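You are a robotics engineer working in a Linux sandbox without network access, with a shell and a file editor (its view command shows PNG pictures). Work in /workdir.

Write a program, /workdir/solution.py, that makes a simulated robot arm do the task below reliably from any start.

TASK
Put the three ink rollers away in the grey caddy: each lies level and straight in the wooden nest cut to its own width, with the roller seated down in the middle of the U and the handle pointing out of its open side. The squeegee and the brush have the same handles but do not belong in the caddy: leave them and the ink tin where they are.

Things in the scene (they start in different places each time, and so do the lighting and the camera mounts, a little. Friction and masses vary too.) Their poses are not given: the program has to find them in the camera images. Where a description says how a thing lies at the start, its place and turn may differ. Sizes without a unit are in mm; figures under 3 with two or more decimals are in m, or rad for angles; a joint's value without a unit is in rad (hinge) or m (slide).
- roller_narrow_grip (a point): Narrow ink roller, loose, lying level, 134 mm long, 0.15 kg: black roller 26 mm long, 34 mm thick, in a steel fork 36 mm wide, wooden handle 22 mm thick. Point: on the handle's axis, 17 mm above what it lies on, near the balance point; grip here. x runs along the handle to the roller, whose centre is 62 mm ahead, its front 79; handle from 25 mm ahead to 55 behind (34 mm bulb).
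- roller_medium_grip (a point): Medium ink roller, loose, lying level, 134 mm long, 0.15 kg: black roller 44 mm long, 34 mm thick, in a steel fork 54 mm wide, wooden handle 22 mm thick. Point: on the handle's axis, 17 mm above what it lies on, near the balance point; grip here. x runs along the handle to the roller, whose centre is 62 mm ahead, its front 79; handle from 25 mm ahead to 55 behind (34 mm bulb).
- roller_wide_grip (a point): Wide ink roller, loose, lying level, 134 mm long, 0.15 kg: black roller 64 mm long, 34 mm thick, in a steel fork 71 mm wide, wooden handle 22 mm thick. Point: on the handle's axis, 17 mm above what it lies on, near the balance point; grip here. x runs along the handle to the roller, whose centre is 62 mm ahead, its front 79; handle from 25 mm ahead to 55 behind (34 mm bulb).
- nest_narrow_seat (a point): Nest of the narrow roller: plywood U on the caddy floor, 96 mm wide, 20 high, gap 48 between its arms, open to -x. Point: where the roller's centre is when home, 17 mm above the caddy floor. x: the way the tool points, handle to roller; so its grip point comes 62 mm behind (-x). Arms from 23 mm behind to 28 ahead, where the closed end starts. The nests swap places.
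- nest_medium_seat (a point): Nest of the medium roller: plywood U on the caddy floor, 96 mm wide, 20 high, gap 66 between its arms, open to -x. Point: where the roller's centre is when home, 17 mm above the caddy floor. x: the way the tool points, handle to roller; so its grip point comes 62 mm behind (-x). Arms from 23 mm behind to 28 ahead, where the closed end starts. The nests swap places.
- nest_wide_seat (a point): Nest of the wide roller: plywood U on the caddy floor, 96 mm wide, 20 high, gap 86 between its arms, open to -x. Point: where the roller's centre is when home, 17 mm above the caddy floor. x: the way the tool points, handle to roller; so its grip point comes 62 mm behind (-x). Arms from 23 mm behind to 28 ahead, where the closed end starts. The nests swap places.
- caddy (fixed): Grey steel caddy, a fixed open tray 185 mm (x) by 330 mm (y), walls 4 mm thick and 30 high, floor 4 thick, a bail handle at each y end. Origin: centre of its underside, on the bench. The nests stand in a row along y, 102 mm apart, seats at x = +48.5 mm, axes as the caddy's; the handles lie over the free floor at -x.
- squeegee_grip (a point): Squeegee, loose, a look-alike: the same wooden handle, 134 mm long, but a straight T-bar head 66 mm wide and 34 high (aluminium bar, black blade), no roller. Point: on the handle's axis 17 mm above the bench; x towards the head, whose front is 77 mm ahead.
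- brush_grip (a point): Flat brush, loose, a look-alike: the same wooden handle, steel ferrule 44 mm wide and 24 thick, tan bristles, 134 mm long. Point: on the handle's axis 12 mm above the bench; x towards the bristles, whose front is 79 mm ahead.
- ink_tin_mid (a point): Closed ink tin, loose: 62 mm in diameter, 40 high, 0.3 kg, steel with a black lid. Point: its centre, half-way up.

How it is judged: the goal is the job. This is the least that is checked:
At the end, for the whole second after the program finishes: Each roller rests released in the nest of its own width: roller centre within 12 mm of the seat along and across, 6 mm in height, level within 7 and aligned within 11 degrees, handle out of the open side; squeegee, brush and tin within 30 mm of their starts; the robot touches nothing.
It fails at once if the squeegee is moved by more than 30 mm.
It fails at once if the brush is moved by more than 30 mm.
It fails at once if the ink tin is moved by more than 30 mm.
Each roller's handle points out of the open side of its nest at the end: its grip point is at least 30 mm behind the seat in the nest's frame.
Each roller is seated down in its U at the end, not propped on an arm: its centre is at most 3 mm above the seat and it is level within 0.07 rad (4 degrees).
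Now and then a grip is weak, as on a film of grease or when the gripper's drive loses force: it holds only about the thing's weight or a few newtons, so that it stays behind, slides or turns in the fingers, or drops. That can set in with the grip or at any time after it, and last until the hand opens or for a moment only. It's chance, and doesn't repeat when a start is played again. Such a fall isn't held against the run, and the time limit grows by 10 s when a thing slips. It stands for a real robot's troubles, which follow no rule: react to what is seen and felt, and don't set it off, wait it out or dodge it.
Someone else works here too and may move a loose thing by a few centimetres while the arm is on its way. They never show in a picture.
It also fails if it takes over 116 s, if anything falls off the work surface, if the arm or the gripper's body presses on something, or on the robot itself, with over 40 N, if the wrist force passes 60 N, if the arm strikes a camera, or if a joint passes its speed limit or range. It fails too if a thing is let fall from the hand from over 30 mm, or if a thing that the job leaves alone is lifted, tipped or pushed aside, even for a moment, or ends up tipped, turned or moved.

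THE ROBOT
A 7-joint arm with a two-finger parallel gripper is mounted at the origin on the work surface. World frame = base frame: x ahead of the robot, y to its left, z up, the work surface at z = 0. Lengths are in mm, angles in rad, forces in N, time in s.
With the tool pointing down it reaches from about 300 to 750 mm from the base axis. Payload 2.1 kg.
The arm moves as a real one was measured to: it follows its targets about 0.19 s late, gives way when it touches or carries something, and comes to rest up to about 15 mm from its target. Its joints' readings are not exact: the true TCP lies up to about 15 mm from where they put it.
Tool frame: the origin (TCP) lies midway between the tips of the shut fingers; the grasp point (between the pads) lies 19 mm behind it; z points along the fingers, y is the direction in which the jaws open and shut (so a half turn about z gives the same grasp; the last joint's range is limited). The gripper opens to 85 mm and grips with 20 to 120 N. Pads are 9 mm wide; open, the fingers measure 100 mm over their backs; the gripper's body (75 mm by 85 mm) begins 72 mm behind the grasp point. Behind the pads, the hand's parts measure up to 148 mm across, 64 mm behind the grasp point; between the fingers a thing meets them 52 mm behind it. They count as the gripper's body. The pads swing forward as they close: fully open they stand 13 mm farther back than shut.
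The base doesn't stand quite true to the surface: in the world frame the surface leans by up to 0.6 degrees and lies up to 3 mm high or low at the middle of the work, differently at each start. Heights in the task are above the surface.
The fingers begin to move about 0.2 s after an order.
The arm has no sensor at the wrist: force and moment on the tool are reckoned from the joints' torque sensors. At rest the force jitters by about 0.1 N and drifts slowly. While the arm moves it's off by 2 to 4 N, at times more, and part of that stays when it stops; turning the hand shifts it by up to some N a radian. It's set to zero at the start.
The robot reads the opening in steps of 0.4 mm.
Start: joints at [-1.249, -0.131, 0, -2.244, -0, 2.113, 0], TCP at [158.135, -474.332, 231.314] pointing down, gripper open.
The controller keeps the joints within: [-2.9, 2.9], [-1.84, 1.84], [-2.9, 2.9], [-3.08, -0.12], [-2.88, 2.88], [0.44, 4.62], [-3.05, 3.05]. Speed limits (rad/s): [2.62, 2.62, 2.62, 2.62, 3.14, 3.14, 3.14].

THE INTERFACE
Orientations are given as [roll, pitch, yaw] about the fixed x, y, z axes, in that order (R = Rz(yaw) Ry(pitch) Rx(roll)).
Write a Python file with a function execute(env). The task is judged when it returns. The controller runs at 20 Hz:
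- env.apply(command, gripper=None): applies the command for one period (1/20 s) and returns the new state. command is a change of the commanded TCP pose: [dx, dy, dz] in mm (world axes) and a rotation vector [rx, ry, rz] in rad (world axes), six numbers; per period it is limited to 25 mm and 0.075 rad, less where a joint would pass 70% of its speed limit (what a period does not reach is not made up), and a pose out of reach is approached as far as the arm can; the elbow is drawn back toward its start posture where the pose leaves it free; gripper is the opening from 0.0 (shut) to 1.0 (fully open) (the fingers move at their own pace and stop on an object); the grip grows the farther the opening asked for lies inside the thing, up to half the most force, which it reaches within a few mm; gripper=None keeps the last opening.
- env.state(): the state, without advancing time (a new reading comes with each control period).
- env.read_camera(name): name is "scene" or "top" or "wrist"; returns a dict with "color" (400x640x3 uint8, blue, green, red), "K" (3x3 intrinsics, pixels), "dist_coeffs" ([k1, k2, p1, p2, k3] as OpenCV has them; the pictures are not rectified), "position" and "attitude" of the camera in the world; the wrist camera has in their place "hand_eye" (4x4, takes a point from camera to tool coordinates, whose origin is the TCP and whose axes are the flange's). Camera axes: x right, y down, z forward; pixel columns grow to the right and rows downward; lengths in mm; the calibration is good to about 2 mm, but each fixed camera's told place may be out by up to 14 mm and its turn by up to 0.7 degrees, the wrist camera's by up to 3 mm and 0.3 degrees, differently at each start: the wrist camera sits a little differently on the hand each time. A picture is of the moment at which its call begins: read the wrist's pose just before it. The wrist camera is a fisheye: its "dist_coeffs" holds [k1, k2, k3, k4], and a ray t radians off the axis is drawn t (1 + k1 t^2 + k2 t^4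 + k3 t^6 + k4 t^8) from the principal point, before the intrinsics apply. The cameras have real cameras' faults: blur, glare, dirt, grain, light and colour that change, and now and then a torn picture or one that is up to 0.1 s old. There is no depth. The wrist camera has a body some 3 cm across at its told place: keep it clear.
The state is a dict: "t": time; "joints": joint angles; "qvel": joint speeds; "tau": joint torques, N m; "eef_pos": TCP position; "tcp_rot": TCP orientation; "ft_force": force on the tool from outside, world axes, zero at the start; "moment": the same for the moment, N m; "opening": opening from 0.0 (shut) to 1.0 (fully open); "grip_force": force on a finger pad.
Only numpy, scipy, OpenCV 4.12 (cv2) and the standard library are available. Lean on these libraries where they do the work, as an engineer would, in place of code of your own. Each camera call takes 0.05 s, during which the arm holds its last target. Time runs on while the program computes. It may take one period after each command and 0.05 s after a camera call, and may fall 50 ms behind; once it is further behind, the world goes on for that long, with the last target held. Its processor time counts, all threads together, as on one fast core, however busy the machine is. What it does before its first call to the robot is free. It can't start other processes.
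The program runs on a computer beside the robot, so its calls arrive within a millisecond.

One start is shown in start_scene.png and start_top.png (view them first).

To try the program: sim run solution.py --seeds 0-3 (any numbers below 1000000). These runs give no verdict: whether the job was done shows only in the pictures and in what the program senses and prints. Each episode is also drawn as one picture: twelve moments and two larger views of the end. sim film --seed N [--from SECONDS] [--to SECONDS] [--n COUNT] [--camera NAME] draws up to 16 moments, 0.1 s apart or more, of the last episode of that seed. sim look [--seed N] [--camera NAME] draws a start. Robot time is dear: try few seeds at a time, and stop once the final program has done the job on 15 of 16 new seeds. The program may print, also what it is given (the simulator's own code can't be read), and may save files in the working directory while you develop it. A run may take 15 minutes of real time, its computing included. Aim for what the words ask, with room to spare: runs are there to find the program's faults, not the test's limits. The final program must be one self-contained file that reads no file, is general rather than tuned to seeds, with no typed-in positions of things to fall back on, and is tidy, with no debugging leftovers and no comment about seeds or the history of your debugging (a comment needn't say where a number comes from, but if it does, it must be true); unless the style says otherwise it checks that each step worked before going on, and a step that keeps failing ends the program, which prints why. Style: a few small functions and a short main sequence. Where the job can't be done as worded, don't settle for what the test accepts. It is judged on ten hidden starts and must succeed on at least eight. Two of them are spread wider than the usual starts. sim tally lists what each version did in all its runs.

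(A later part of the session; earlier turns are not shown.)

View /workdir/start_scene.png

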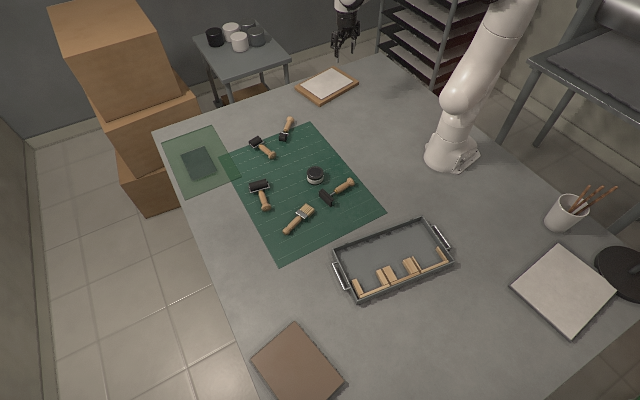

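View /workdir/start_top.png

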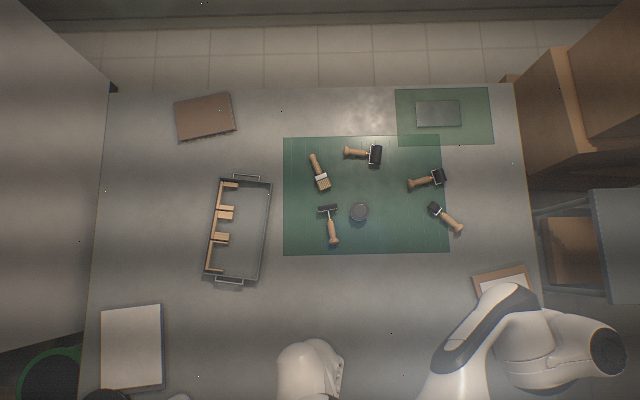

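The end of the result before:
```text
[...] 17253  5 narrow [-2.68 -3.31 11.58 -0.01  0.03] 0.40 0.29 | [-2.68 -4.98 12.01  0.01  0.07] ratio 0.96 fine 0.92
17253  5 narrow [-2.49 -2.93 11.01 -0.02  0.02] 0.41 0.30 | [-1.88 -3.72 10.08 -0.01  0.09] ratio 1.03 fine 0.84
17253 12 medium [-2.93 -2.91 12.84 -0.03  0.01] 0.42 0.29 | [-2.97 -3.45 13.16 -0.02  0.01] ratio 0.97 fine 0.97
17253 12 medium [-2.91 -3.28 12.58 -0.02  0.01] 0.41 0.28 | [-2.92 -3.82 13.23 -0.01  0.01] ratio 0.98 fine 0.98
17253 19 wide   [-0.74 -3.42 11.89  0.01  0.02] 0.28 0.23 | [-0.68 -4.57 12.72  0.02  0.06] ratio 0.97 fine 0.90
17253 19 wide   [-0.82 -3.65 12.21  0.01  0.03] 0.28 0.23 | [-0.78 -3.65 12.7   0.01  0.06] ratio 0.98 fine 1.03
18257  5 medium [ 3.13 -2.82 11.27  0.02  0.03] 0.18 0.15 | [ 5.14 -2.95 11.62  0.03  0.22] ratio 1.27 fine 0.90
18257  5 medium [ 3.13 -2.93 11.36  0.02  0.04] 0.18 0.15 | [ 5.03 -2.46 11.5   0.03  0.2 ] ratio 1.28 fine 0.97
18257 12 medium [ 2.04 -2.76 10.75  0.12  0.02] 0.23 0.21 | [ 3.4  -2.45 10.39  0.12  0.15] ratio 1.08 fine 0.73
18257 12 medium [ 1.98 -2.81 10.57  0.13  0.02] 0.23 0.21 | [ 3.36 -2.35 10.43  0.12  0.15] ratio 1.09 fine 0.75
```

```bash
cd /workdir && cat solution.py && cat ed.py && cat t10.py && cat dbg.py
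```

```text
"""Put the three ink rollers away in the caddy's nests.  Lengths in mm, angles in rad.

The top camera says roughly where things are; the wrist camera measures them, by drawing
their 3-D outlines over a rectified picture and fitting the pose.  A pose is
[x, y, z, yaw, pitch, roll].  The hand's frame has z up and x towards the wrist camera, and
rollers are gripped head that way, so a held roller and its nest show in the same picture.
"""
from collections import deque, namedtuple
from itertools import permutations, product

import cv2
import numpy as np
from scipy.ndimage import maximum_filter
from scipy.optimize import approx_fprime, least_squares
from scipy.spatial.transform import Rotation

cv2.setNumThreads(1)

ROLLER_LENGTH = {"narrow": 26, "medium": 44, "wide": 64}
NEST_GAP = {"narrow": 48, "medium": 66, "wide": 86}
NEST_OFFSETS = (-102, 0, 102)
AXIS_HEIGHT = 17            # handle axis above what the roller lies on
SEAT_HEIGHT = 21            # seats above the bench
HEAD_AHEAD = 62             # roller centre ahead of the grip point
HANDLE_PROFILE = [(-55, 7.8), (-49.5, 17), (-44, 17), (-33.2, 8.8), (-20, 10.7), (16, 10.7), (23.3, 8.5), (26.5, 8.5)]

UPRIGHT = np.diag([-1.0, 1, -1, 1])     # tool frame <-> hand frame
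STROKE = 85
OPEN, SHUT, EMPTY = 0.5, 0.0, 0.1       # openings: round a handle, gripping, nothing left between the pads
GRIP_DEPTH = 11                         # fingertips below the handle's axis
CARRY_HEIGHT = 75                       # fingertips above the seats
TOUCH = 6                               # rise in upward force, N, that counts as contact
SEATED = (8, 5, 10, 0.1)                # largest seat error; 5 across keeps the fork off the nest's arms
AT_REST = (0.15, 0.15, 0.15, 0.001, 0.001, 0.001)       # change of pose per control period
ATTEMPTS = 12

# Windows are (x0, x1, y0, y1).
WORK_AREA = (120, 820, -640, 640)
TOOL_WINDOW = (-68, 94, -48, 48)
HANDLE_WINDOW = (-68, 34, -27, 27)
HEAD_WINDOW = (30, 96, -48, 48)
NESTS_WINDOW = (-36, 54, -165, 165)

Caddy = namedtuple("Caddy", "pose order")       # the middle seat, and the nests' names from -y to +y


class Setback(Exception):
    """A step did not work; the hint, if any, is a pose near which the roller now lies."""

    def __init__(self, reason, hint=None):
        super().__init__(reason)
        self.hint = hint


# ---------------------------------------------------------------- geometry

def make_pose(x=0.0, y=0.0, z=0.0, yaw=0.0, pitch=0.0):
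    return np.array([x, y, z, yaw, pitch, 0.0])


def frame(pose):
    matrix = np.eye(4)
    matrix[:3, :3] = Rotation.from_euler("ZYX", pose[3:]).as_matrix()
    matrix[:3, 3] = pose[:3]
    return matrix


def pose_of(matrix):
    return np.r_[matrix[:3, 3], Rotation.from_matrix(matrix[:3, :3]).as_euler("ZYX")]


def compose(base, pose):
    return pose_of(frame(base) @ frame(pose))


def relative(base, pose):
    return pose_of(np.linalg.inv(frame(base)) @ frame(pose))


def level(pose, ahead=0, up=0):
    """The pose without its tilt, shifted ahead and up."""
    return compose(make_pose(*pose[:4]), make_pose(ahead, 0, up))


def hand_pose(state):
    return pose_of(frame(np.r_[state["eef_pos"], state["tcp_rot"][::-1]]) @ UPRIGHT)


def transform(matrix, points):
    return points @ matrix[:3, :3].T + matrix[:3, 3]


def wrap(angle):
    return (angle + np.pi) % (2 * np.pi) - np.pi


# ---------------------------------------------------------------- shapes: (material, convex part) in drawing order

def box(xs, ys, zs=(0,)):
    return np.array(list(product(xs, ys, zs)), float)


def turned(profile):
    """Points on a solid of revolution about x, from (x, radius) pairs."""
    turn = np.linspace(0, 2 * np.pi, 20, endpoint=False)
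    return np.array([(x, r * np.cos(a), r * np.sin(a)) for x, r in profile for a in turn])


def tool_shape(name):
    """A tool about its grip point; materials: 0 wood, 1 black, 2 steel."""
    handle = [(0, turned(HANDLE_PROFILE[a:b])) for a, b in ((0, 4), (3, 7), (6, 8))]
    if name == "squeegee":
        return [(1, box((58, 76), (-33, 33), (-17, 17))), (2, turned([(26, 3.5), (57, 3.5)]))] + handle
    half = ROLLER_LENGTH[name] / 2
    drum = turned([(-half - 0.5, 17), (half + 0.5, 17)])[:, [1, 0, 2]] + [HEAD_AHEAD, 0, 0]
    fork = [box((36.5, 64), (side * (half + 1.5), side * (half + 4))) for side in (-1, 1)]
    fork += [box((36.5, 39), (-half - 4, half + 4)), box((26, 37), (-1.7, 1.7))]
    return [(2, rod) for rod in fork] + [(1, drum)] + handle


def nests_shape(order):
    """The row of nests about its middle seat; materials: 0 tops, 1 sides."""
    blocks = []
    for y, name in zip(NEST_OFFSETS, order):
        half = NEST_GAP[name] / 2
        blocks += [((-22, 28), (y - 48, y - half)), ((-22, 28), (y + half, y + 48)), ((29, 38), (y - 48, y + 48))]
    return [(1, box(*block, (-17, 3))) for block in blocks] + [(0, box(*block, (3,))) for block in blocks]


TOOLS = {name: tool_shape(name) for name in (*ROLLER_LENGTH, "squeegee")}


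# ---------------------------------------------------------------- vision

class Picture:
    """A camera picture as two features, woodiness and brightness, with the fingers masked out."""

    def __init__(self, shot, state):
        self.K, self.dist, self.hand_eye = shot["K"], shot["dist_coeffs"], shot.get("hand_eye")
        self.hand = hand_pose(state)
        blue, green, red = cv2.split(shot["color"].astype(np.float32))
        self.features = cv2.merge([red - blue, 75 * np.log(green + 10)])
        self.clear = np.ones_like(blue)
        if self.hand_eye is None:
            self.camera = frame(np.r_[shot["position"], shot["attitude"][::-1]])
            return
        self.camera = frame(self.hand) @ UPRIGHT @ self.hand_eye
        gap = state["opening"] * STROKE / 2 - 3
        for side in (-1, 1):
            self.hide(np.vstack([box((-55, 8), (side * gap, side * (gap + 14)), (0, 14)),
                                 box((-55, -8), (side * (gap + 30),))]))
            self.hide(box((-150, -12), (side * (gap + 12), side * 300)))
        self.hide(box((-150, -55), (-100, 100)))

    def hide(self, points):
        """Mask what lies behind a convex body given in the hand's frame."""
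        rays = transform(np.linalg.inv(UPRIGHT @ self.hand_eye), points)
        pixels = cv2.fisheye.distortPoints((rays[:, :2] / rays[:, 2:])[:, None], self.K, self.dist)
        cv2.fillConvexPoly(self.clear, cv2.convexHull(pixels.astype(np.int32)), 0)

    def rectify(self, plane, window, step):
        """Features and mask on a grid over a window of the plane's frame."""
        grid = np.array([[step, 0, window[0] + step / 2], [0, step, window[2] + step / 2], [0, 0, 0], [0, 0, 1]])
        to_grid = np.linalg.inv((np.linalg.inv(self.camera) @ plane @ grid)[:3])
        lens = cv2 if self.hand_eye is None else cv2.fisheye
        maps = lens.initUndistortRectifyMap(self.K, self.dist, to_grid, np.eye(3), grid_size(window, step), cv2.CV_32FC1)
        return (cv2.remap(self.features, *maps, cv2.INTER_LINEAR, borderMode=cv2.BORDER_REPLICATE),
                cv2.remap(self.clear, *maps, cv2.INTER_NEAREST))


def grid_size(window, step):
    return round((window[1] - window[0]) / step), round((window[3] - window[2]) / step)


def blur(image, sigma):
    return cv2.GaussianBlur(image, (0, 0), sigma)


def cast(points, eye):
    """Where the lines from the eye through the points meet the plane z = 0."""
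    rays = points - eye
    return eye[:2] - rays[:, :2] * eye[2] / rays[:, 2:]


def render(shape, placement, eye, window, step, fine=4):
    """How much each material covers each cell of a grid in the plane z = 0, seen from the eye."""
    width, height = grid_size(window, step)
    canvas = np.zeros((height * fine, width * fine, 3), np.uint8)
    for material, points in shape:
        spots = (cast(transform(placement, points), eye) - window[::2]) * fine / step - 0.5
        hull = cv2.convexHull(np.rint(spots * 16).astype(np.int32))
        cv2.fillConvexPoly(canvas, hull, [255 * (material == m) for m in range(3)], shift=4)
    return cv2.resize(canvas, (width, height), interpolation=cv2.INTER_AREA).astype(np.float32) / 255


class Patch:
    """The edges in a window about a pose, to be compared with drawn shapes."""

    def __init__(self, picture, pose, window, step):
        plane = frame(level(pose))
        self.to_plane = np.linalg.inv(plane)
        self.view = ((self.to_plane @ picture.camera)[:3, 3], window, step)
        features, clear = picture.rectify(plane, window, step)
        self.clear = clear[..., None]
        self.used = np.flatnonzero(clear)
        self.weights = [1 / (blur(clear, sigma)[..., None] + 1e-6) for sigma in (1, 3)]
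        self.seen = self.edges(features)
        self.seen /= np.linalg.norm(self.seen) + 1e-6

    def edges(self, image):
        image = image * self.clear
        band = blur(image, 1) * self.weights[0] - blur(image, 3) * self.weights[1]
        return band.reshape(-1, image.shape[2])[self.used]

    def unexplained(self, shape, pose):
        """What is left of the edges when the shape is drawn in the colours that suit best."""
        drawn = self.edges(render(shape, self.to_plane @ frame(pose), *self.view))
        colours = np.linalg.solve(drawn.T @ drawn + 1e-3 * np.eye(3), drawn.T @ self.seen)
        return self.seen - drawn @ colours

    def unit_changes(self, shape, pose, spread):
        """Six independent changes of pose, each moving the drawn shape by up to about one cell."""
        eye, _, step = self.view
        points = np.vstack([part[::max(1, len(part) // 8)] for _, part in shape])
        motion = approx_fprime(pose, lambda p: cast(transform(self.to_plane @ frame(p), points), eye).ravel() / step, 1e-4)
        return np.linalg.inv(np.linalg.cholesky(motion.T @ motion / len(points) + np.diag(0.25 / np.square(spread))))

    def score(self, shape, pose, features=(0, 1)):
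        """The share of these features' edges that the shape explains."""
        seen, left = (np.sum(edges[:, features] ** 2) for edges in (self.seen, self.unexplained(shape, pose)))
        return float((seen - left) / (seen + 1e-9))


def fit(picture, shape, guess, spread, window, steps):
    """Refine, on ever finer grids, a pose that is known to about the spread."""
    pose = guess
    for step in steps:
        patch = Patch(picture, pose, window, step)
        units = patch.unit_changes(shape, pose, spread)

        def residual(change):
            trial = pose + change @ units
            return np.r_[12 * patch.unexplained(shape, trial).ravel(), (trial - guess) / spread]

        best = least_squares(residual, np.zeros(6), lambda change: approx_fprime(change, residual, 0.6),
                             x_scale=4, max_nfev=6, ftol=1e-3)
        pose = pose + best.x @ units
    return pose


def search(picture, shape, area, height, count, step=3):
    """The level poses in an area of the bench where the woodiness best resembles the shape's."""
    features, clear = picture.rectify(frame(make_pose(z=height)), area, step)
    wood = features[..., 0] * clear
    wood -= blur(wood, 25 / step) * clear / (blur(clear, 25 / step) + 1e-6)
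    margin = int((max(np.abs(points).max() for material, points in shape if material == 0) + 15) / step)
    wood, half = np.pad(wood, margin), (margin + 0.5) * step
    yaws = np.linspace(-np.pi, np.pi, 48, endpoint=False)
    scores = []
    for yaw in yaws:
        drawn = render(shape, frame(make_pose(yaw=yaw)), np.array([0, 0, 1e5]), (-half, half) * 2, step)[..., 0]
        scores.append(cv2.matchTemplate(wood, drawn - blur(drawn, 10 / step), cv2.TM_CCORR))
    best, turn = np.max(scores, axis=0), np.argmax(scores, axis=0)
    peaks = np.argwhere((best == maximum_filter(best, 40 // step)) & (best > 0.3 * best.max()))
    return [make_pose(area[0] + (col + 0.5) * step, area[2] + (row + 0.5) * step, height, yaws[turn[row, col]])
            for row, col in sorted(peaks, key=lambda peak: -best[tuple(peak)])[:count]]


def around(pose, reach):
    return pose[0] - reach, pose[0] + reach, pose[1] - reach, pose[1] + reach


def handle_score(picture, pose):
    return Patch(picture, pose, HANDLE_WINDOW, 2).score(TOOLS["medium"], pose, features=[0])


def has_bristles(picture, pose):
    """Whether the head is as woody as the handle, as only the brush's is."""
    head, handle = (np.median(picture.rectify(frame(pose), window, 2)[0][..., 0])
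                    for window in ((50, 72, -10, 10), (-20, 20, -6, 6)))
    return head > 0.5 * handle


def find_handles(picture, area, height, count):
    """Poses of the handles in the area, other than the brush's."""
    poses = [fit(picture, TOOLS["medium"], pose, (20, 20, 6, 0.3, 0.02, 0.02), HANDLE_WINDOW, (3, 2))
             for pose in search(picture, TOOLS["medium"], area, height, count)]
    return [pose for pose in poses if handle_score(picture, pose) > 0.55 and not has_bristles(picture, pose)]


def identify(picture, pose, kinds):
    """How well the head at this handle matches the best of the kinds of tool, that kind, and its pose."""
    patch = Patch(picture, pose, HEAD_WINDOW, 1.5)
    fits = {kind: fit(picture, TOOLS[kind], pose, (4, 4, 6, 0.05, 0.07, 0.07), TOOL_WINDOW, (2,)) for kind in kinds}
    scores = {kind: patch.score(TOOLS[kind], fits[kind]) for kind in kinds}
    best = max(scores, key=scores.get)
    return scores[best], best, fits[best]


def find_nests(picture, area, heights, steps):
    """The caddy that fits best, trying several heights and every order of the nests."""
    any_row = nests_shape(["medium"] * 3)
    rows = {order: nests_shape(order) for order in permutations(NEST_GAP)}
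    found = []
    for height in heights:
        for pose in search(picture, any_row, area, height + 3, 1, step=4):
            pose = fit(picture, any_row, level(pose, up=-3), (20, 20, 1, 0.3, 0.005, 0.005), NESTS_WINDOW, (4,))
            patch = Patch(picture, pose, NESTS_WINDOW, 3)
            order = max(rows, key=lambda order: patch.score(rows[order], pose))
            pose = fit(picture, rows[order], pose, (20, 20, 10, 0.3, 0.02, 0.05), NESTS_WINDOW, steps)
            found.append((Patch(picture, pose, NESTS_WINDOW, steps[-1]).score(rows[order], pose), Caddy(pose, order)))
    score, caddy = max(found, key=lambda item: item[0], default=(0, None))
    if score < 0.25:
        raise Setback("the nests are not to be seen")
    return caddy


def refit_nests(picture, caddy):
    pose = fit(picture, nests_shape(caddy.order), caddy.pose, (10, 10, 6, 0.05, 0.02, 0.02), NESTS_WINDOW, (3, 1.5, 1))
    return Caddy(pose, caddy.order)


def untilted(caddy, hand):
    """Where the caddy is for the arm's moves: it stands level, so a tilt seen is an error in the hand's attitude."""
    offset = relative(caddy.pose, hand)[:3]
    return Caddy(level(np.r_[hand[:3] - frame(level(caddy.pose))[:3, :3] @ offset, caddy.pose[3:]]), caddy.order)


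def home_pose(caddy, name):
    """The pose of a roller's grip point when it is seated."""
< truncated lines 331-357 >
...e.hand, max(trials, key=score))
        return relative(picture.hand, fit(picture, shape, start, spread, TOOL_WINDOW, (2, 1, 0.7)))

    # The pads may or may not straighten a handle that was gripped askew.
    steady = best([gripped + make_pose(y=y, yaw=-share * gripped[3])
                   for y, share in product((-3, 0, 3), np.linspace(0, 1, 6))], (4, 4, 1, 0.05, 0.02, 0.03))
    slipped = best([make_pose(x, *steady[1:4], pitch)
                    for x, pitch in product(range(-30, 31, 3), np.arange(-1.2, 1.3, 0.2))], (4, 3, 1.5, 0.05, 0.15, 0.03))
    return slipped if score(slipped) > 1.2 * score(steady) else steady


# ---------------------------------------------------------------- motion

class Arm:
    """Leads the hand along smooth paths and trims out the error that joint friction leaves."""

    def __init__(self, env):
        self.env, self.state = env, env.state()
        self.goal = hand_pose(self.state)
        self.goal = self.reachable(self.goal)
        self.sent = deque([self.goal] * 8, maxlen=8)        # the arm follows about the mean of these
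        self.trim = np.zeros(6)
        self.holding = False

    def reachable(self, pose):
        """The pose with its yaw in the last joint's range; near the middle of the gap, on the side the hand is on."""
        middle = np.arctan2(pose[1], pose[0]) - np.pi
        turn = wrap(pose[3] - middle)
        if abs(turn) > 3.09:
            turn = np.copysign(turn, self.goal[3] - middle)
        return np.r_[pose[:3], middle + np.clip(turn, -2.98, 2.98), pose[4:]]

    def step(self, goal, opening=None, gain=0.4):
        """One control period."""
        shortfall = np.mean(list(self.sent)[:-1], axis=0) - hand_pose(self.state)
        shortfall[3] = wrap(shortfall[3])
        self.trim += gain * (shortfall - self.trim)
        self.goal, target = goal, goal + self.trim
        turn = Rotation.from_euler("ZYX", target[3:]) * Rotation.from_euler("ZYX", self.sent[-1][3:]).inv()
        self.state = self.env.apply(np.r_[(target - self.sent[-1])[:3], turn.as_rotvec()], opening)
        self.sent.append(target)
        if self.holding and self.state["opening"] < EMPTY:
            raise Setback("the roller slipped out of the hand", hand_pose(self.state))

    def move(self, pose, opening=None):
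        start, way = self.goal, self.reachable(pose) - self.goal
        distance = np.linalg.norm(way[:3])
        seconds = max(distance / 250, np.sqrt(distance / 150), np.linalg.norm(way[3:]) / 0.9, 0.2)
        for u in np.linspace(0, 1, int(seconds * 20) + 2)[1:]:
            self.step(start + way * u * u * (3 - 2 * u), opening, gain=0.15)

    def rise(self, height):
        """Go straight up, if the hand is below the height."""
        if self.goal[2] < height:
            self.move(np.r_[self.goal[:2], height, self.goal[3:]])

    def lower(self, height, speed=35, force=TOUCH):
        """Go straight down to the height or until something is felt; tells whether it was."""
        forces = deque([self.state["ft_force"][2]], maxlen=20)
        for _ in range(int((self.goal[2] - height) / speed * 20) + 7):
            self.step(np.r_[self.goal[:2], max(self.goal[2] - speed / 20, height), self.goal[3:]])
            if self.state["ft_force"][2] - np.median(forces) > force:
                self.goal[2] = self.state["eef_pos"][2]
                self.wait(0.1)
                return True
            forces.append(self.state["ft_force"][2])
        return False

    def wait(self, seconds, opening=None):
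        for _ in range(round(seconds * 20)):
            self.step(self.goal, opening, gain=0)

    def look(self, name="wrist"):
        """Come to rest and take the median of three pictures, which sheds grain and a torn one."""
        for count in range(20):
            before = hand_pose(self.state)
            self.step(self.goal, gain=0.4 if count < 4 else 0)
            if count > 4 and np.all(np.abs(relative(before, hand_pose(self.state))) < AT_REST):
                break
        shot = self.env.read_camera(name)
        state = self.env.state()
        a, b, c = shot["color"], self.env.read_camera(name)["color"], self.env.read_camera(name)["color"]
        return Picture({**shot, "color": np.maximum(np.minimum(a, b), np.minimum(np.maximum(a, b), c))}, state)


# ---------------------------------------------------------------- the job

class Progress:
    """The caddy, and which rollers have been picked up and which are seated."""

    def __init__(self, caddy):
        self.caddy, self.picked, self.seated = caddy, set(), set()

    def kinds(self, pose):
        """What an unseated tool lying here can be.  Heads are hard to tell apart among the nests."""
        if any(np.linalg.norm((home_pose(self.caddy, name) - pose)[:2]) < 30 for name in self.seated):
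            return []
        return sorted((self.picked if head_in_caddy(self.caddy, pose) else set(TOOLS)) - self.seated)


def view_caddy(arm, caddy):
    arm.move(level(caddy.pose, -HEAD_AHEAD - 10, 125), OPEN)
    return arm.look()


def locate_caddy(arm, overview):
    """The caddy, and the shift from where the top camera puts things to where the arm finds them."""
    rough = find_nests(overview, WORK_AREA, [SEAT_HEIGHT], (3, 2))
    rough.pose[2] = SEAT_HEIGHT
    caddy = find_nests(view_caddy(arm, rough), around(rough.pose, 230), SEAT_HEIGHT + np.array([-12, 0, 12]), (3, 1.2))
    return caddy, make_pose(*(caddy.pose - rough.pose)[:3])


def roller_hints(overview, shift, progress):
    """Rough poses of the unseated tools in the top picture, the likeliest rollers first."""
    ranked = []
    for pose in find_handles(overview, WORK_AREA, AXIS_HEIGHT, 14):
        hint = make_pose(*pose[:2], AXIS_HEIGHT, pose[3]) + shift
        if progress.kinds(hint):
            score, kind, _ = identify(overview, pose, progress.kinds(hint))
            ranked.append((-score if kind in ROLLER_LENGTH else score, hint))
    return [hint for _, hint in sorted(ranked, key=lambda item: item[0])]


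def sight_roller(picture, hint, progress, least_score):
    """Name and pose of the unseated roller nearest the hint."""
    poses = find_handles(picture, around(hint, 180), hint[2], 7)
    for pose in sorted(poses, key=lambda pose: np.linalg.norm((pose - hint)[:2])):
        if progress.kinds(pose):
            score, name, pose = identify(picture, pose, progress.kinds(pose))
            if name in ROLLER_LENGTH and (score > least_score or head_in_caddy(progress.caddy, pose)):
                return name, fit(picture, TOOLS[name], pose, (10, 10, 10, 0.1, 0.07, 0.07), TOOL_WINDOW, (1.5, 1))
    raise Setback("no loose roller is to be seen here")


def approach(arm, hint, progress):
    """Bring the open hand to just above a roller that lies near the hint."""
    arm.move(level(hint, -15, 185), OPEN)
    _, pose = sight_roller(arm.look(), hint, progress, least_score=0)
    for _ in range(3):
        expected = level(pose)
        arm.move(level(expected, up=55))
        name, pose = sight_roller(arm.look(), expected, progress, least_score=0.15)
        change = relative(expected, pose)
        if np.linalg.norm(change[:2]) < 15 and abs(change[3]) < 0.15:
            return name, pose
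    raise Setback("the roller does not stay put", pose)


def grip(arm, name, pose):
    """Grip the roller's handle; returns its pose in the hand."""
    arm.move(np.r_[pose[:2], arm.goal[2], pose[3], 0, 0])
    arm.move(level(pose, up=30))
    if arm.lower(pose[2] - GRIP_DEPTH):
        if arm.goal[2] > pose[2] - 5:
            raise Setback("the fingers met something on the way down", pose)
        arm.move(level(arm.goal, up=4))
    picture = arm.look()
    pose = fit(picture, TOOLS[name], pose, (10, 10, 2, 0.2, 0.02, 0.05), TOOL_WINDOW, (2, 1))
    held = relative(picture.hand, pose)
    if handle_score(picture, pose) < 0.4 or np.abs(held[:2]).max() > 8:
        raise Setback("the roller is no longer between the fingers", pose)
    arm.wait(0.6, SHUT)
    if not EMPTY < arm.state["opening"] < 0.33 or arm.state["grip_force"] < 20:
        raise Setback("the grip is not firm on the handle", pose)
    arm.holding = True
    return make_pose(held[0], 0, *held[2:5])


def hand_over_nest(caddy, name, held):
    """The hand's pose that seats the held roller, tilted to level it if it has turned in the grip."""
    home = level(home_pose(caddy, name))
    tilt = np.clip(-held[4], -0.6, 0.6) if abs(held[4]) > 0.12 else 0
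    hand = make_pose(yaw=home[3] - held[3], pitch=tilt)
    head = make_pose(HEAD_AHEAD)
    hand[:3] = (compose(home, head) - compose(compose(hand, held), head))[:3]
    return hand


def set_down(arm, name, gripped, caddy, force):
    """Carry the roller to its nest and lower it until it rests; tells whether that is on the floor."""
    arm.rise(caddy.pose[2] + CARRY_HEIGHT)
    arm.move(level(home_pose(caddy, name), -60, CARRY_HEIGHT))      # bare floor shows behind the roller here
    held = held_pose(arm.look(), name, gripped)
    arm.move(level(home_pose(caddy, name), -held[0], 40 + HEAD_AHEAD * abs(np.sin(held[4]))))
    picture = arm.look()
    for _, part in TOOLS[name]:
        picture.hide(transform(frame(held), part * [1.05, 1.15, 1]))
    hand = hand_over_nest(untilted(refit_nests(picture, caddy), picture.hand), name, held)
    arm.move(hand + make_pose(z=50))
    touched = arm.lower(hand[2] - 40, speed=30, force=force)
    return touched and arm.goal[2] < hand[2] + 10


def let_go(arm, caddy):
    arm.holding = False
    arm.wait(0.5, OPEN)
    arm.rise(caddy.pose[2] + 60)


def check_seats(arm, name, progress):
    """See that this roller is seated, and that the earlier ones still are."""
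    picture = view_caddy(arm, progress.caddy)
    progress.caddy = refit_nests(picture, progress.caddy)
    errors = {roller: seat_error(picture, progress.caddy, roller) for roller in progress.seated | {name}}
    progress.seated = {roller for roller, error in errors.items() if np.all(np.abs(error) < SEATED)}
    astray = sorted(errors.keys() - progress.seated)
    if astray:
        raise Setback(f"the {astray[0]} roller is not seated", home_pose(progress.caddy, astray[0]))
    along, across, _, yaw = errors[name]
    report(arm, f"the {name} roller is seated ({along:+.1f} mm along, {across:+.1f} mm across, {np.degrees(yaw):+.1f} deg)")


def put_away(arm, hint, progress):
    """Take a roller from near the hint to its nest."""
    name, pose = approach(arm, hint, progress)
    gripped = grip(arm, name, pose)
    progress.picked.add(name)
    if not set_down(arm, name, gripped, progress.caddy, TOUCH):
        report(arm, f"the {name} roller came to rest too high; trying once more")
        set_down(arm, name, gripped, progress.caddy, 2 * TOUCH)
    let_go(arm, progress.caddy)
    check_seats(arm, name, progress)


def report(arm, news):
    print(f"{arm.state['t']:5.1f} s: {news}")


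def execute(env):
    arm = Arm(env)
    parked = arm.goal
    overview = arm.look("top")
    try:
        caddy, shift = locate_caddy(arm, overview)
    except Setback as setback:
        report(arm, f"giving up: {setback}")
        return
    progress = Progress(caddy)
    hints = roller_hints(overview, shift, progress)
    for _ in range(ATTEMPTS):
        if not hints:
            arm.move(parked)
            hints = roller_hints(arm.look("top"), shift, progress)
        if not hints:
            report(arm, "no more rollers are to be seen")
            break
        try:
            put_away(arm, hints.pop(0), progress)
        except Setback as setback:
            report(arm, setback)
            let_go(arm, caddy)
            if setback.hint is not None:
                hints.insert(0, make_pose(*setback.hint[:2], AXIS_HEIGHT + shift[2], setback.hint[3]))
        if progress.seated == set(ROLLER_LENGTH):
            report(arm, "all three rollers are in their nests")
            return
    report(arm, "giving up; not put away: " + ", ".join(sorted(set(ROLLER_LENGTH) - progress.seated)))
s=open('solution.py').read()
def sub(a,b,new):
    global s
    i=s.index(a);j=s.index(b,i);s=s[:i]+new+s[j:]
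def rep(a,b):
    global s
    assert s.count(a)==1,(s.count(a),a)
    s=s.replace(a,b)
def save(): open('solution.py','w').write(s)
from solution import *
import solution,pickle,glob,sys
from multiprocessing import Pool
np.set_printoptions(precision=2,suppress=True,linewidth=170)
def hp(picture,name,gripped,sp):
    shape = TOOLS[name]
    patch = Patch(picture, compose(picture.hand, gripped), TOOL_WINDOW, 1.5)
    fine = Patch(picture, compose(picture.hand, gripped), TOOL_WINDOW, .8)
    score=lambda held,p=patch:p.score(shape, compose(picture.hand, held))
    def best(trials, spread,steps):
        start = compose(picture.hand, max(trials, key=score))
        return relative(picture.hand, fit(picture, shape, start, spread, TOOL_WINDOW, steps))
    steady = best([make_pose(gripped[0],y,gripped[2],yaw,gripped[4]) for y, yaw in product((-4,-2,0,2,4), np.arange(-.24,.25,.03))], (4, 4, 1, 0.03, 0.02, 0.03),sp)
    slipped = best([make_pose(x, *steady[1:4], pitch) for x, pitch in product(range(-30, 31, 3), np.arange(-1.2, 1.3, 0.2))], (4, 3, 1.5, 0.05, 0.15, 0.03),sp)
    return '%s %.2f %.2f | %s ratio %.2f fine %.2f'%(steady[:5],score(steady),score(steady,fine),slipped[:5],score(slipped)/score(steady),score(slipped,fine)/score(steady,fine))
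def job(f):
    rec,_=pickle.load(open(f,'rb'));out=[]
    for i,r in enumerate(rec):
        if r[1]['opening']<.3 and rec[i-1][1]['opening']>.4 and r[1]['eef_pos'][2]>85:
            p=Picture(*rec[i-1])
            if p.hand[2]>40: n,g='medium',make_pose(0,0,11)
            else:
                _,n,q=identify(p,compose(p.hand,make_pose(0,0,11)),list(ROLLER_LENGTH))
                p2=Picture(*r);n=identify(p2,compose(p2.hand,make_pose(0,-1,11)),list(ROLLER_LENGTH))[1]
                q=fit(p,TOOLS[n],compose(p.hand,make_pose(0,0,11)),(10,10,2,.2,.02,.05),TOOL_WINDOW,(3,2,1));h=relative(p.hand,q);g=make_pose(h[0],0,*h[2:5])
            for sp in ((2,1,.7),(1.2,.7)): out.append('%s %2d %-6s '%(f[3:8],i,n)+hp(Picture(*r),n,g,sp))
    return out
if __name__=='__main__':
    for o in Pool(4).map(job,sys.argv[1:]):print('\n'.join(o))

_H=np.zeros(6);_hp=held_pose;_hon=hand_over_nest;_rn=refit_nests;_lg=let_go
def held_pose(p,n,g):
    r=_hp(p,n,g);print('  held',g,r);return r
def refit_nests(p,c):
    r=_rn(p,c);print('  nests',r.pose,r.order);return r
def hand_over_nest(c,n,h):
    global _H
    _H=_hon(c,n,h);return _H
def let_go(arm,c):
    if arm.holding: print('  release',arm.state['t'],relative(_H,hand_pose(arm.state)),arm.state['ft_force'],arm.state['moment']);arm.look()
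    _lg(arm,c)
_cs=check_seats;_k=[0]
class _Stop(Exception):pass
def check_seats(arm,n,p):
    _k[0]+=1
    try:_cs(arm,n,p)
    finally:
        if _k[0]>=2: raise _Stop()
_se=seat_error
def seat_error(p,c,n):
    r=_se(p,c,n);print('  seat',n,r);return r
_ex0=execute
def execute(env):
    try:_ex0(env)
    except _Stop:pass
```

```bash
cd /workdir && sed -n 326,366p solution.py; ls d/*.pkl; cat recorder.py; cat ends.py
```

```text
    return Caddy(level(np.r_[hand[:3] - frame(level(caddy.pose))[:3, :3] @ offset, caddy.pose[3:]]), caddy.order)


def home_pose(caddy, name):
    """The pose of a roller's grip point when it is seated."""
    return compose(caddy.pose, make_pose(-HEAD_AHEAD, NEST_OFFSETS[caddy.order.index(name)]))


def head_in_caddy(caddy, pose):
    x, y = relative(caddy.pose, level(pose, HEAD_AHEAD))[:2]
    return -135 < x < 45 and abs(y) < 160


def seat_error(picture, caddy, name):
    """How far the roller's centre lies from its seat (along, across, up, yaw), judged by its handle."""
    home, head = home_pose(caddy, name), make_pose(HEAD_AHEAD)
    pose = fit(picture, TOOLS[name], home, (10, 10, 4, 0.2, 0.02, 0.02), HANDLE_WINDOW, (3, 1.5, 1))
    if handle_score(picture, pose) < 0.4:
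        return np.full(4, np.inf)
    return relative(compose(home, head), compose(pose, head))[:4]


def held_pose(picture, name, gripped):
    """The roller's pose in the hand: about as it was gripped, unless it has clearly slid or turned."""
    shape = TOOLS[name]
    patch = Patch(picture, compose(picture.hand, gripped), TOOL_WINDOW, 1.5)

    def score(held):
        return patch.score(shape, compose(picture.hand, held))

    def best(trials, spread):
        start = compose(picture.hand, max(trials, key=score))
        return relative(picture.hand, fit(picture, shape, start, spread, TOOL_WINDOW, (2, 1, 0.7)))

    # The pads may or may not straighten a handle that was gripped askew.
    steady = best([gripped + make_pose(y=y, yaw=-share * gripped[3])
                   for y, share in product((-3, 0, 3), np.linspace(0, 1, 6))], (4, 4, 1, 0.05, 0.02, 0.03))
    slipped = best([make_pose(x, *steady[1:4], pitch)
                    for x, pitch in product(range(-30, 31, 3), np.arange(-1.2, 1.3, 0.2))], (4, 3, 1.5, 0.05, 0.15, 0.03))
    return slipped if score(slipped) > 1.2 * score(steady) else steady

d/probe_14640.pkl
d/r15259_27004.pkl
d/r15863_27662.pkl
d/r15939_27901.pkl
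d/r16210_27459.pkl
d/r16216_27901.pkl
d/r16217_30641.pkl
d/r16260_26991.pkl
d/r16603_24960.pkl
d/r17127_30110.pkl
d/r17253_27919.pkl
d/r18257_30120.pkl


import pickle as _pk, time as _tm
np.set_printoptions(precision=2,suppress=True,linewidth=170)
_execute=execute
_REC=[];_LOG=[]
_init=Picture.__init__
def _i(self,shot,state):
    _REC.append((shot,state)); _init(self,shot,state)
Picture.__init__=_i
class _Env:
    def __init__(s,e): s.e=e
    def state(s): return s.e.state()
    def read_camera(s,n): return s.e.read_camera(n)
    def apply(s,c,gripper=None):
        r=s.e.apply(c,gripper); _LOG.append((np.array(c),gripper,r)); return r
def execute(env):
    try: _execute(_Env(env))
    finally:
        name='d/r%d_%d.pkl'%(_tm.time()%1e5,_REC[0][0]['position'][0]*100); print(name)
        _pk.dump((_REC,_LOG),open(name,'wb'))
import cv2,sys,glob,numpy as np
I=[]
for s in sys.argv[1:]:
    f=sorted(glob.glob(f'pics/film_*_{s}.png'),key=lambda n:int(n.split('_')[1]))[-1];im=cv2.imread(f)
    r=np.hstack([cv2.resize(im[:225,:300],(600,450)),cv2.resize(im[450:675,900:],(600,450)),im[675:,:600]]);cv2.putText(r,s,(10,440),0,1,(0,255,255),2);I.append(r)
cv2.imwrite('m.png',np.vstack(I))
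```

```bash
cd /workdir && cat > t11.py <<'E'
exec(open('t10.py').read().split("def hp")[0])
def hp(picture,name,gripped,sp):
    shape = TOOLS[name]
    patch = Patch(picture, compose(picture.hand, gripped), TOOL_WINDOW, 1.5)
    fine = Patch(picture, compose(picture.hand, gripped), TOOL_WINDOW, .8)
    score=lambda held,p=patch:p.score(shape, compose(picture.hand, held))
    def best(trials, spread):
        start = compose(picture.hand, max(trials, key=score))
        return relative(picture.hand, fit(picture, shape, start, spread, TOOL_WINDOW, (2,1,.7)))
    steady = best([gripped + make_pose(y=y, yaw=-share * gripped[3]) for y, share in product((-3, 0, 3), np.linspace(0, 1, 6))], (4, 4, 1, 0.05, 0.02, 0.03))
    sk = best([make_pose(gripped[0],y,gripped[2],yaw,gripped[4]) for y, yaw in product((-4,-2,0,2,4), np.arange(-.24,.25,.03))], (4, 4, 1, 0.03, 0.02, 0.03))
    sl = best([make_pose(x, *steady[1:4], pitch) for x, pitch in product(range(-30, 31, 3), np.arange(-1.2, 1.3, 0.2))], (4, 3, 1.5, 0.05, 0.15, 0.03))
    f=score(steady,fine)
    return 'g%.2f %s %.2f | %s %.2f | %s %.2f'%(gripped[3],steady[:5],f,sk[:5],score(sk,fine)/f,sl[:5],score(sl,fine)/f)
exec("def job"+open('t10.py').read().split("def job")[1].replace("((2,1,.7),(1.2,.7))","(0,)"))
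E
OMP_NUM_THREADS=1 python3 t11.py d/r*.pkl
```

```text

15863  5 medium g0.01 [-1.6  -1.25 11.7   0.    0.01] 0.22 | [-1.71 -0.43 11.67 -0.01  0.01] 1.02 | [-1.62 -2.48 12.07  0.02  0.11] 0.71
15863 11 narrow g0.00 [-1.57 -1.87 10.45 -0.01  0.01] 0.24 | [-1.62 -0.81 10.66 -0.02  0.01] 1.08 | [-1.69 -1.99 11.46 -0.01  0.07] 1.02
15863 17 wide   g-0.00 [ 0.54 -0.86 11.36 -0.01  0.03] 0.30 | [ 0.58 -0.91 11.47 -0.01  0.03] 1.00 | [ 0.52 -1.23 11.84 -0.    0.07] 1.00
15939  5 narrow g-0.00 [-0.83 -1.94 11.39  0.03  0.02] 0.26 | [-0.87 -1.45 11.18  0.02  0.02] 1.05 | [-0.89 -3.3  12.7   0.05  0.1 ] 0.88
15939 11 medium g0.01 [-2.21 -0.9  12.26  0.01 -0.01] 0.23 | [-2.23 -1.55 12.02  0.01 -0.  ] 1.03 | [-2.22 -1.37 12.93  0.01  0.01] 0.99
15939 17 wide   g0.00 [ 0.72 -0.44 11.53  0.01  0.04] 0.27 | [ 0.74 -0.45 11.3   0.01  0.03] 1.02 | [ 0.68 -0.38 13.26  0.01  0.11] 1.03
15939 27 wide   g0.00 [ 0.73 -1.14 11.46  0.01  0.02] 0.18 | [ 0.76 -0.3  10.77 -0.01  0.  ] 1.11 | [ 0.71 -0.83 12.86 -0.    0.06] 1.04
16210  5 narrow g0.01 [ 2.17 -1.63 10.8   0.01  0.01] 0.19 | [ 2.21 -0.91 10.78 -0.01  0.02] 1.05 | [ 2.2  -2.46 11.49  0.01  0.08] 0.95
16210 11 medium g0.00 [ 1.11 -3.03 11.28  0.01  0.02] 0.21 | [ 1.25 -1.07 11.06 -0.02  0.01] 1.18 | [ 1.11 -3.8  12.81  0.02  0.08] 0.86
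16210 17 wide   g0.00 [ 1.71 -1.66 12.12  0.    0.02] 0.32 | [ 1.66 -0.98 11.81 -0.01  0.01] 1.01 | [ 1.68 -1.47 13.27 -0.    0.09] 1.01
16216  5 narrow g0.00 [-0.78 -1.94 11.29  0.03  0.02] 0.21 | [-0.83 -1.45 11.45  0.03  0.02] 1.06 | [-0.93 -3.12 12.2   0.05  0.14] 0.88
16216 11 wide   g0.00 [ 0.95 -1.03 10.82  0.02  0.02] 0.23 | [ 0.91 -0.89 10.81  0.01  0.02] 1.04 | [ 0.58 -0.55 10.93  0.01  0.05] 1.10
16216 17 medium g0.00 [-2.1  -1.03 11.78 -0.   -0.01] 0.23 | [-2.12 -1.49 11.75  0.   -0.01] 0.97 | [-2.   -1.31 11.97  0.01 -0.01] 0.96
16217  5 narrow g0.00 [-1.08 -3.88 11.91  0.03  0.03] 0.20 | [-0.87 -4.09 11.67  0.03  0.03] 1.02 | [-0.62 -4.98 12.94  0.04  0.13] 1.15
16217 11 medium g0.00 [-2.32 -3.15 10.32  0.01  0.  ] 0.29 | [-2.25 -3.11 10.11  0.01  0.01] 1.02 | [-2.28 -3.52  9.55  0.01  0.04] 1.05
16217 17 wide   g0.00 [ 2.2  -3.03 10.04 -0.    0.02] 0.19 | [ 2.24 -2.9   9.98 -0.    0.02] 0.98 | [ 2.37 -3.98 10.01  0.01  0.04] 0.94
16260  8 wide   g0.00 [ 0.9  -1.02  9.78  0.01  0.04] 0.42 | [ 0.84 -1.02  9.69  0.01  0.04] 1.00 | [ 1.01 -1.58  9.14  0.01  0.07] 0.99
16260 16 medium g0.01 [ 0.06 -2.09 11.55  0.01  0.01] 0.31 | [ 0.03 -1.23 12.08 -0.    0.01] 1.02 | [-0.05 -2.16 11.34  0.01  0.  ] 1.00
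16260 24 narrow g0.01 [-2.06 -3.22 12.07  0.04  0.01] 0.25 | [-1.89 -4.14 12.64  0.06  0.02] 0.97 | [-1.75 -3.84 13.26  0.05  0.11] 1.04
16603  5 wide   g0.00 [-2.43 -0.42 12.37  0.01  0.01] 0.40 | [-2.45 -0.33 12.27  0.01  0.01] 1.00 | [-2.44 -0.15 13.79  0.01  0.04] 1.01
16603 11 wide   g0.01 [ 1.31 -1.04 11.67  0.02 -0.02] 0.28 | [ 1.3  -1.02 11.61  0.01 -0.02] 0.99 | [ 1.27 -2.13 11.61  0.03 -0.05] 1.00
16603 16 medium g0.00 [ 4.12  0.6  10.82 -0.02  0.  ] 0.05 | [ 4.82 -0.75 10.84  0.05  0.  ] 0.85 | [ 2.1  -2.51 10.75  0.06 -0.4 ] 2.57
16603 22 narrow g0.00 [-0.94  0.15 11.36  0.04  0.01] 0.22 | [-0.97 -1.46 11.84  0.06  0.02] 0.87 | [-0.45 -0.25 10.63  0.04  0.07] 0.90

17253  5 narrow g0.00 [-2.67 -3.9  11.54 -0.01  0.03] 0.28 | [-2.68 -3.31 11.58 -0.01  0.03] 1.03 | [-2.64 -5.86 12.09  0.02  0.07] 0.92
17253 12 medium g0.00 [-3.07 -3.88 13.11 -0.01  0.01] 0.27 | [-2.93 -2.91 12.84 -0.03  0.01] 1.08 | [-2.91 -3.65 14.52 -0.02  0.04] 1.03
17253 19 wide   g0.01 [-0.72 -3.27 11.78  0.01  0.02] 0.24 | [-0.74 -3.42 11.89  0.01  0.02] 0.98 | [-0.72 -3.46 12.32  0.01  0.06] 0.99
18257  5 medium g0.01 [ 3.14 -2.96 11.32  0.02  0.03] 0.14 | [ 3.13 -2.82 11.27  0.02  0.03] 1.02 | [ 5.17 -2.85 11.51  0.02  0.22] 0.93
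18257 12 medium g0.01 [ 1.95 -2.44 10.91  0.12  0.03] 0.22 | [ 2.04 -2.76 10.75  0.12  0.02] 0.96 | [ 3.32 -2.   10.4   0.12  0.14] 0.75
```

```bash
cd /workdir && cp solution.py sol_v12.py && python3 - <<'E'
exec(open('ed.py').read())
sub('def held_pose(','# ---------------------------------------------------------------- motion','''def held_pose(picture, name, gripped):
    """The roller's pose in the hand: level with the grip as it was made, unless it has clearly slid or tipped."""
    shape = TOOLS[name]
    coarse, fine = (Patch(picture, compose(picture.hand, gripped), TOOL_WINDOW, step) for step in (1.5, 0.8))

    def best(trials, spread):
        start = max((compose(picture.hand, held) for held in trials), key=lambda pose: coarse.score(shape, pose))
        pose = fit(picture, shape, start, spread, TOOL_WINDOW, (2, 1, 0.7))
        return relative(picture.hand, pose), fine.score(shape, pose)

    steady, steady_score = best([make_pose(gripped[0], y, gripped[2], yaw, gripped[4])
                                 for y, yaw in product(range(-4, 5, 2), np.linspace(-0.24, 0.24, 17))],
                                (4, 4, 1, 0.03, 0.02, 0.03))
    slipped, slipped_score = best([make_pose(x, *steady[1:4], pitch)
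                                   for x, pitch in product(range(-30, 31, 3), np.linspace(-1.2, 1.2, 13))],
                                  (4, 3, 1.5, 0.05, 0.15, 0.03))
    return slipped if slipped_score > 1.5 * steady_score else steady


''')
rep('''    arm.move(level(home_pose(caddy, name), -60, CARRY_HEIGHT))      # bare floor shows behind the roller here
''','''    across = 0.8 * NEST_OFFSETS[caddy.order.index(name)]
    arm.move(level(compose(caddy.pose, make_pose(-HEAD_AHEAD - 60, across)), up=CARRY_HEIGHT))      # over bare floor
''')
save()
E
sim run solution.py --seeds 210,104,106 2>&1 | tail -40
```

```text
seed 210: ran (64.03 s, 6.03 s of it while the program computed)
  peaks (forces smoothed over 0.04 s; joint_speed as a share of its limit): {'wrist_N': 7.99, 'joint_speed': 0.54}; upsets: ['roller_narrow was moved 23 mm at 26.7 s']
  printed:
     22.6 s: the medium roller is seated (+0.7 mm along, -2.4 mm across, -1.6 deg)
     42.3 s: the wide roller is seated (+0.7 mm along, -1.1 mm across, -0.4 deg)
     62.3 s: the narrow roller is seated (+1.4 mm along, -2.9 mm across, -0.3 deg)
     62.3 s: all three rollers are in their nests
seed 104: ran (76.98 s, 6.23 s of it while the program computed)
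  peaks (forces smoothed over 0.04 s; joint_speed as a share of its limit): {'wrist_N': 8.41, 'joint_speed': 0.47}
  printed:
     25.5 s: the wide roller is seated (-1.8 mm along, -1.4 mm across, -0.0 deg)
     34.1 s: the roller slipped out of the hand
     51.9 s: the medium roller is seated (-0.5 mm along, -1.2 mm across, -0.7 deg)
     75.2 s: the narrow roller is seated (-0.4 mm along, -0.7 mm across, -0.2 deg)
     75.2 s: all three rollers are in their nests
seed 106: ran (68.59 s, 6.14 s of it while the program computed)
  peaks (forces smoothed over 0.04 s; joint_speed as a share of its limit): {'wrist_N': 8.37, 'joint_speed': 0.51}
  printed:
     25.5 s: the medium roller is seated (+0.0 mm along, -1.6 mm across, -0.5 deg)
     45.6 s: the wide roller is seated (+0.2 mm along, -2.0 mm across, -1.2 deg)
     66.8 s: the narrow roller is seated (+1.2 mm along, +0.3 mm across, +0.1 deg)
     66.8 s: all three rollers are in their nests
seed 104 drawn, picture: /workdir/pics/film_37_104.png
seed 106 drawn, picture: /workdir/pics/film_37_106.png
seed 210 drawn, picture: /workdir/pics/film_37_210.png
3 run
```

```bash
cd /workdir && python3 - <<'E'
exec(open('ed.py').read())
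rep("level with the grip as it was made, unless it has clearly slid or tipped.","held where it was gripped, unless it has clearly slid or tipped.")
save()
E
cat > t12.py <<'E'
from solution import *
import pickle,glob
for f in sorted(glob.glob('d/r*.pkl')):
    rec,log=pickle.load(open(f,'rb'))
    c=find_nests(Picture(*rec[0]),WORK_AREA,[SEAT_HEIGHT],(3,2))
    p=c.pose;print(f,p[:4].round(2),'r',np.hypot(*p[:2]).round(),'turn',wrap(p[3]-np.arctan2(p[1],p[0])+np.pi).round(2),[round(r[1]['joints'][6],2) for r in rec[1:2]])
E
OMP_NUM_THREADS=1 python3 t12.py
```

```bash
cd /workdir && python3 ends.py 210 104 106
```

View /workdir/m.png

```text
d/r15259_27004.pkl [484.09 299.65  21.3    1.59] r 569.0 turn -2.11 [np.float64(2.06)]
d/r15863_27662.pkl [574.33 286.82  30.07   1.39] r 642.0 turn -2.22 [np.float64(2.24)]
d/r15939_27901.pkl [583.26 186.29  24.94   1.32] r 612.0 turn -2.13 [np.float64(2.11)]
d/r16210_27459.pkl [573.84 220.77  19.52   1.69] r 615.0 turn -1.82 [np.float64(1.81)]
d/r16216_27901.pkl [583.26 186.29  24.94   1.32] r 612.0 turn -2.13 [np.float64(2.11)]
d/r16217_30641.pkl [412.3  344.92  22.57   1.53] r 538.0 turn -2.31 [np.float64(2.14)]
d/r16260_26991.pkl [579.12 169.92  19.44   1.65] r 604.0 turn -1.78 [np.float64(1.76)]
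d/r16603_24960.pkl [578.06 202.36  26.37   1.43] r 612.0 turn -2.05 [np.float64(2.04)]
d/r17127_30110.pkl [475.05 259.57  15.99   1.8 ] r 541.0 turn -1.84 [np.float64(1.74)]
d/r17253_27919.pkl [438.1  375.64  26.25   1.57] r 577.0 turn -2.28 [np.float64(2.25)]
d/r18257_30120.pkl [452.94 230.48  14.53   1.36] r 508.0 turn -2.25 [np.float64(2.01)]
```

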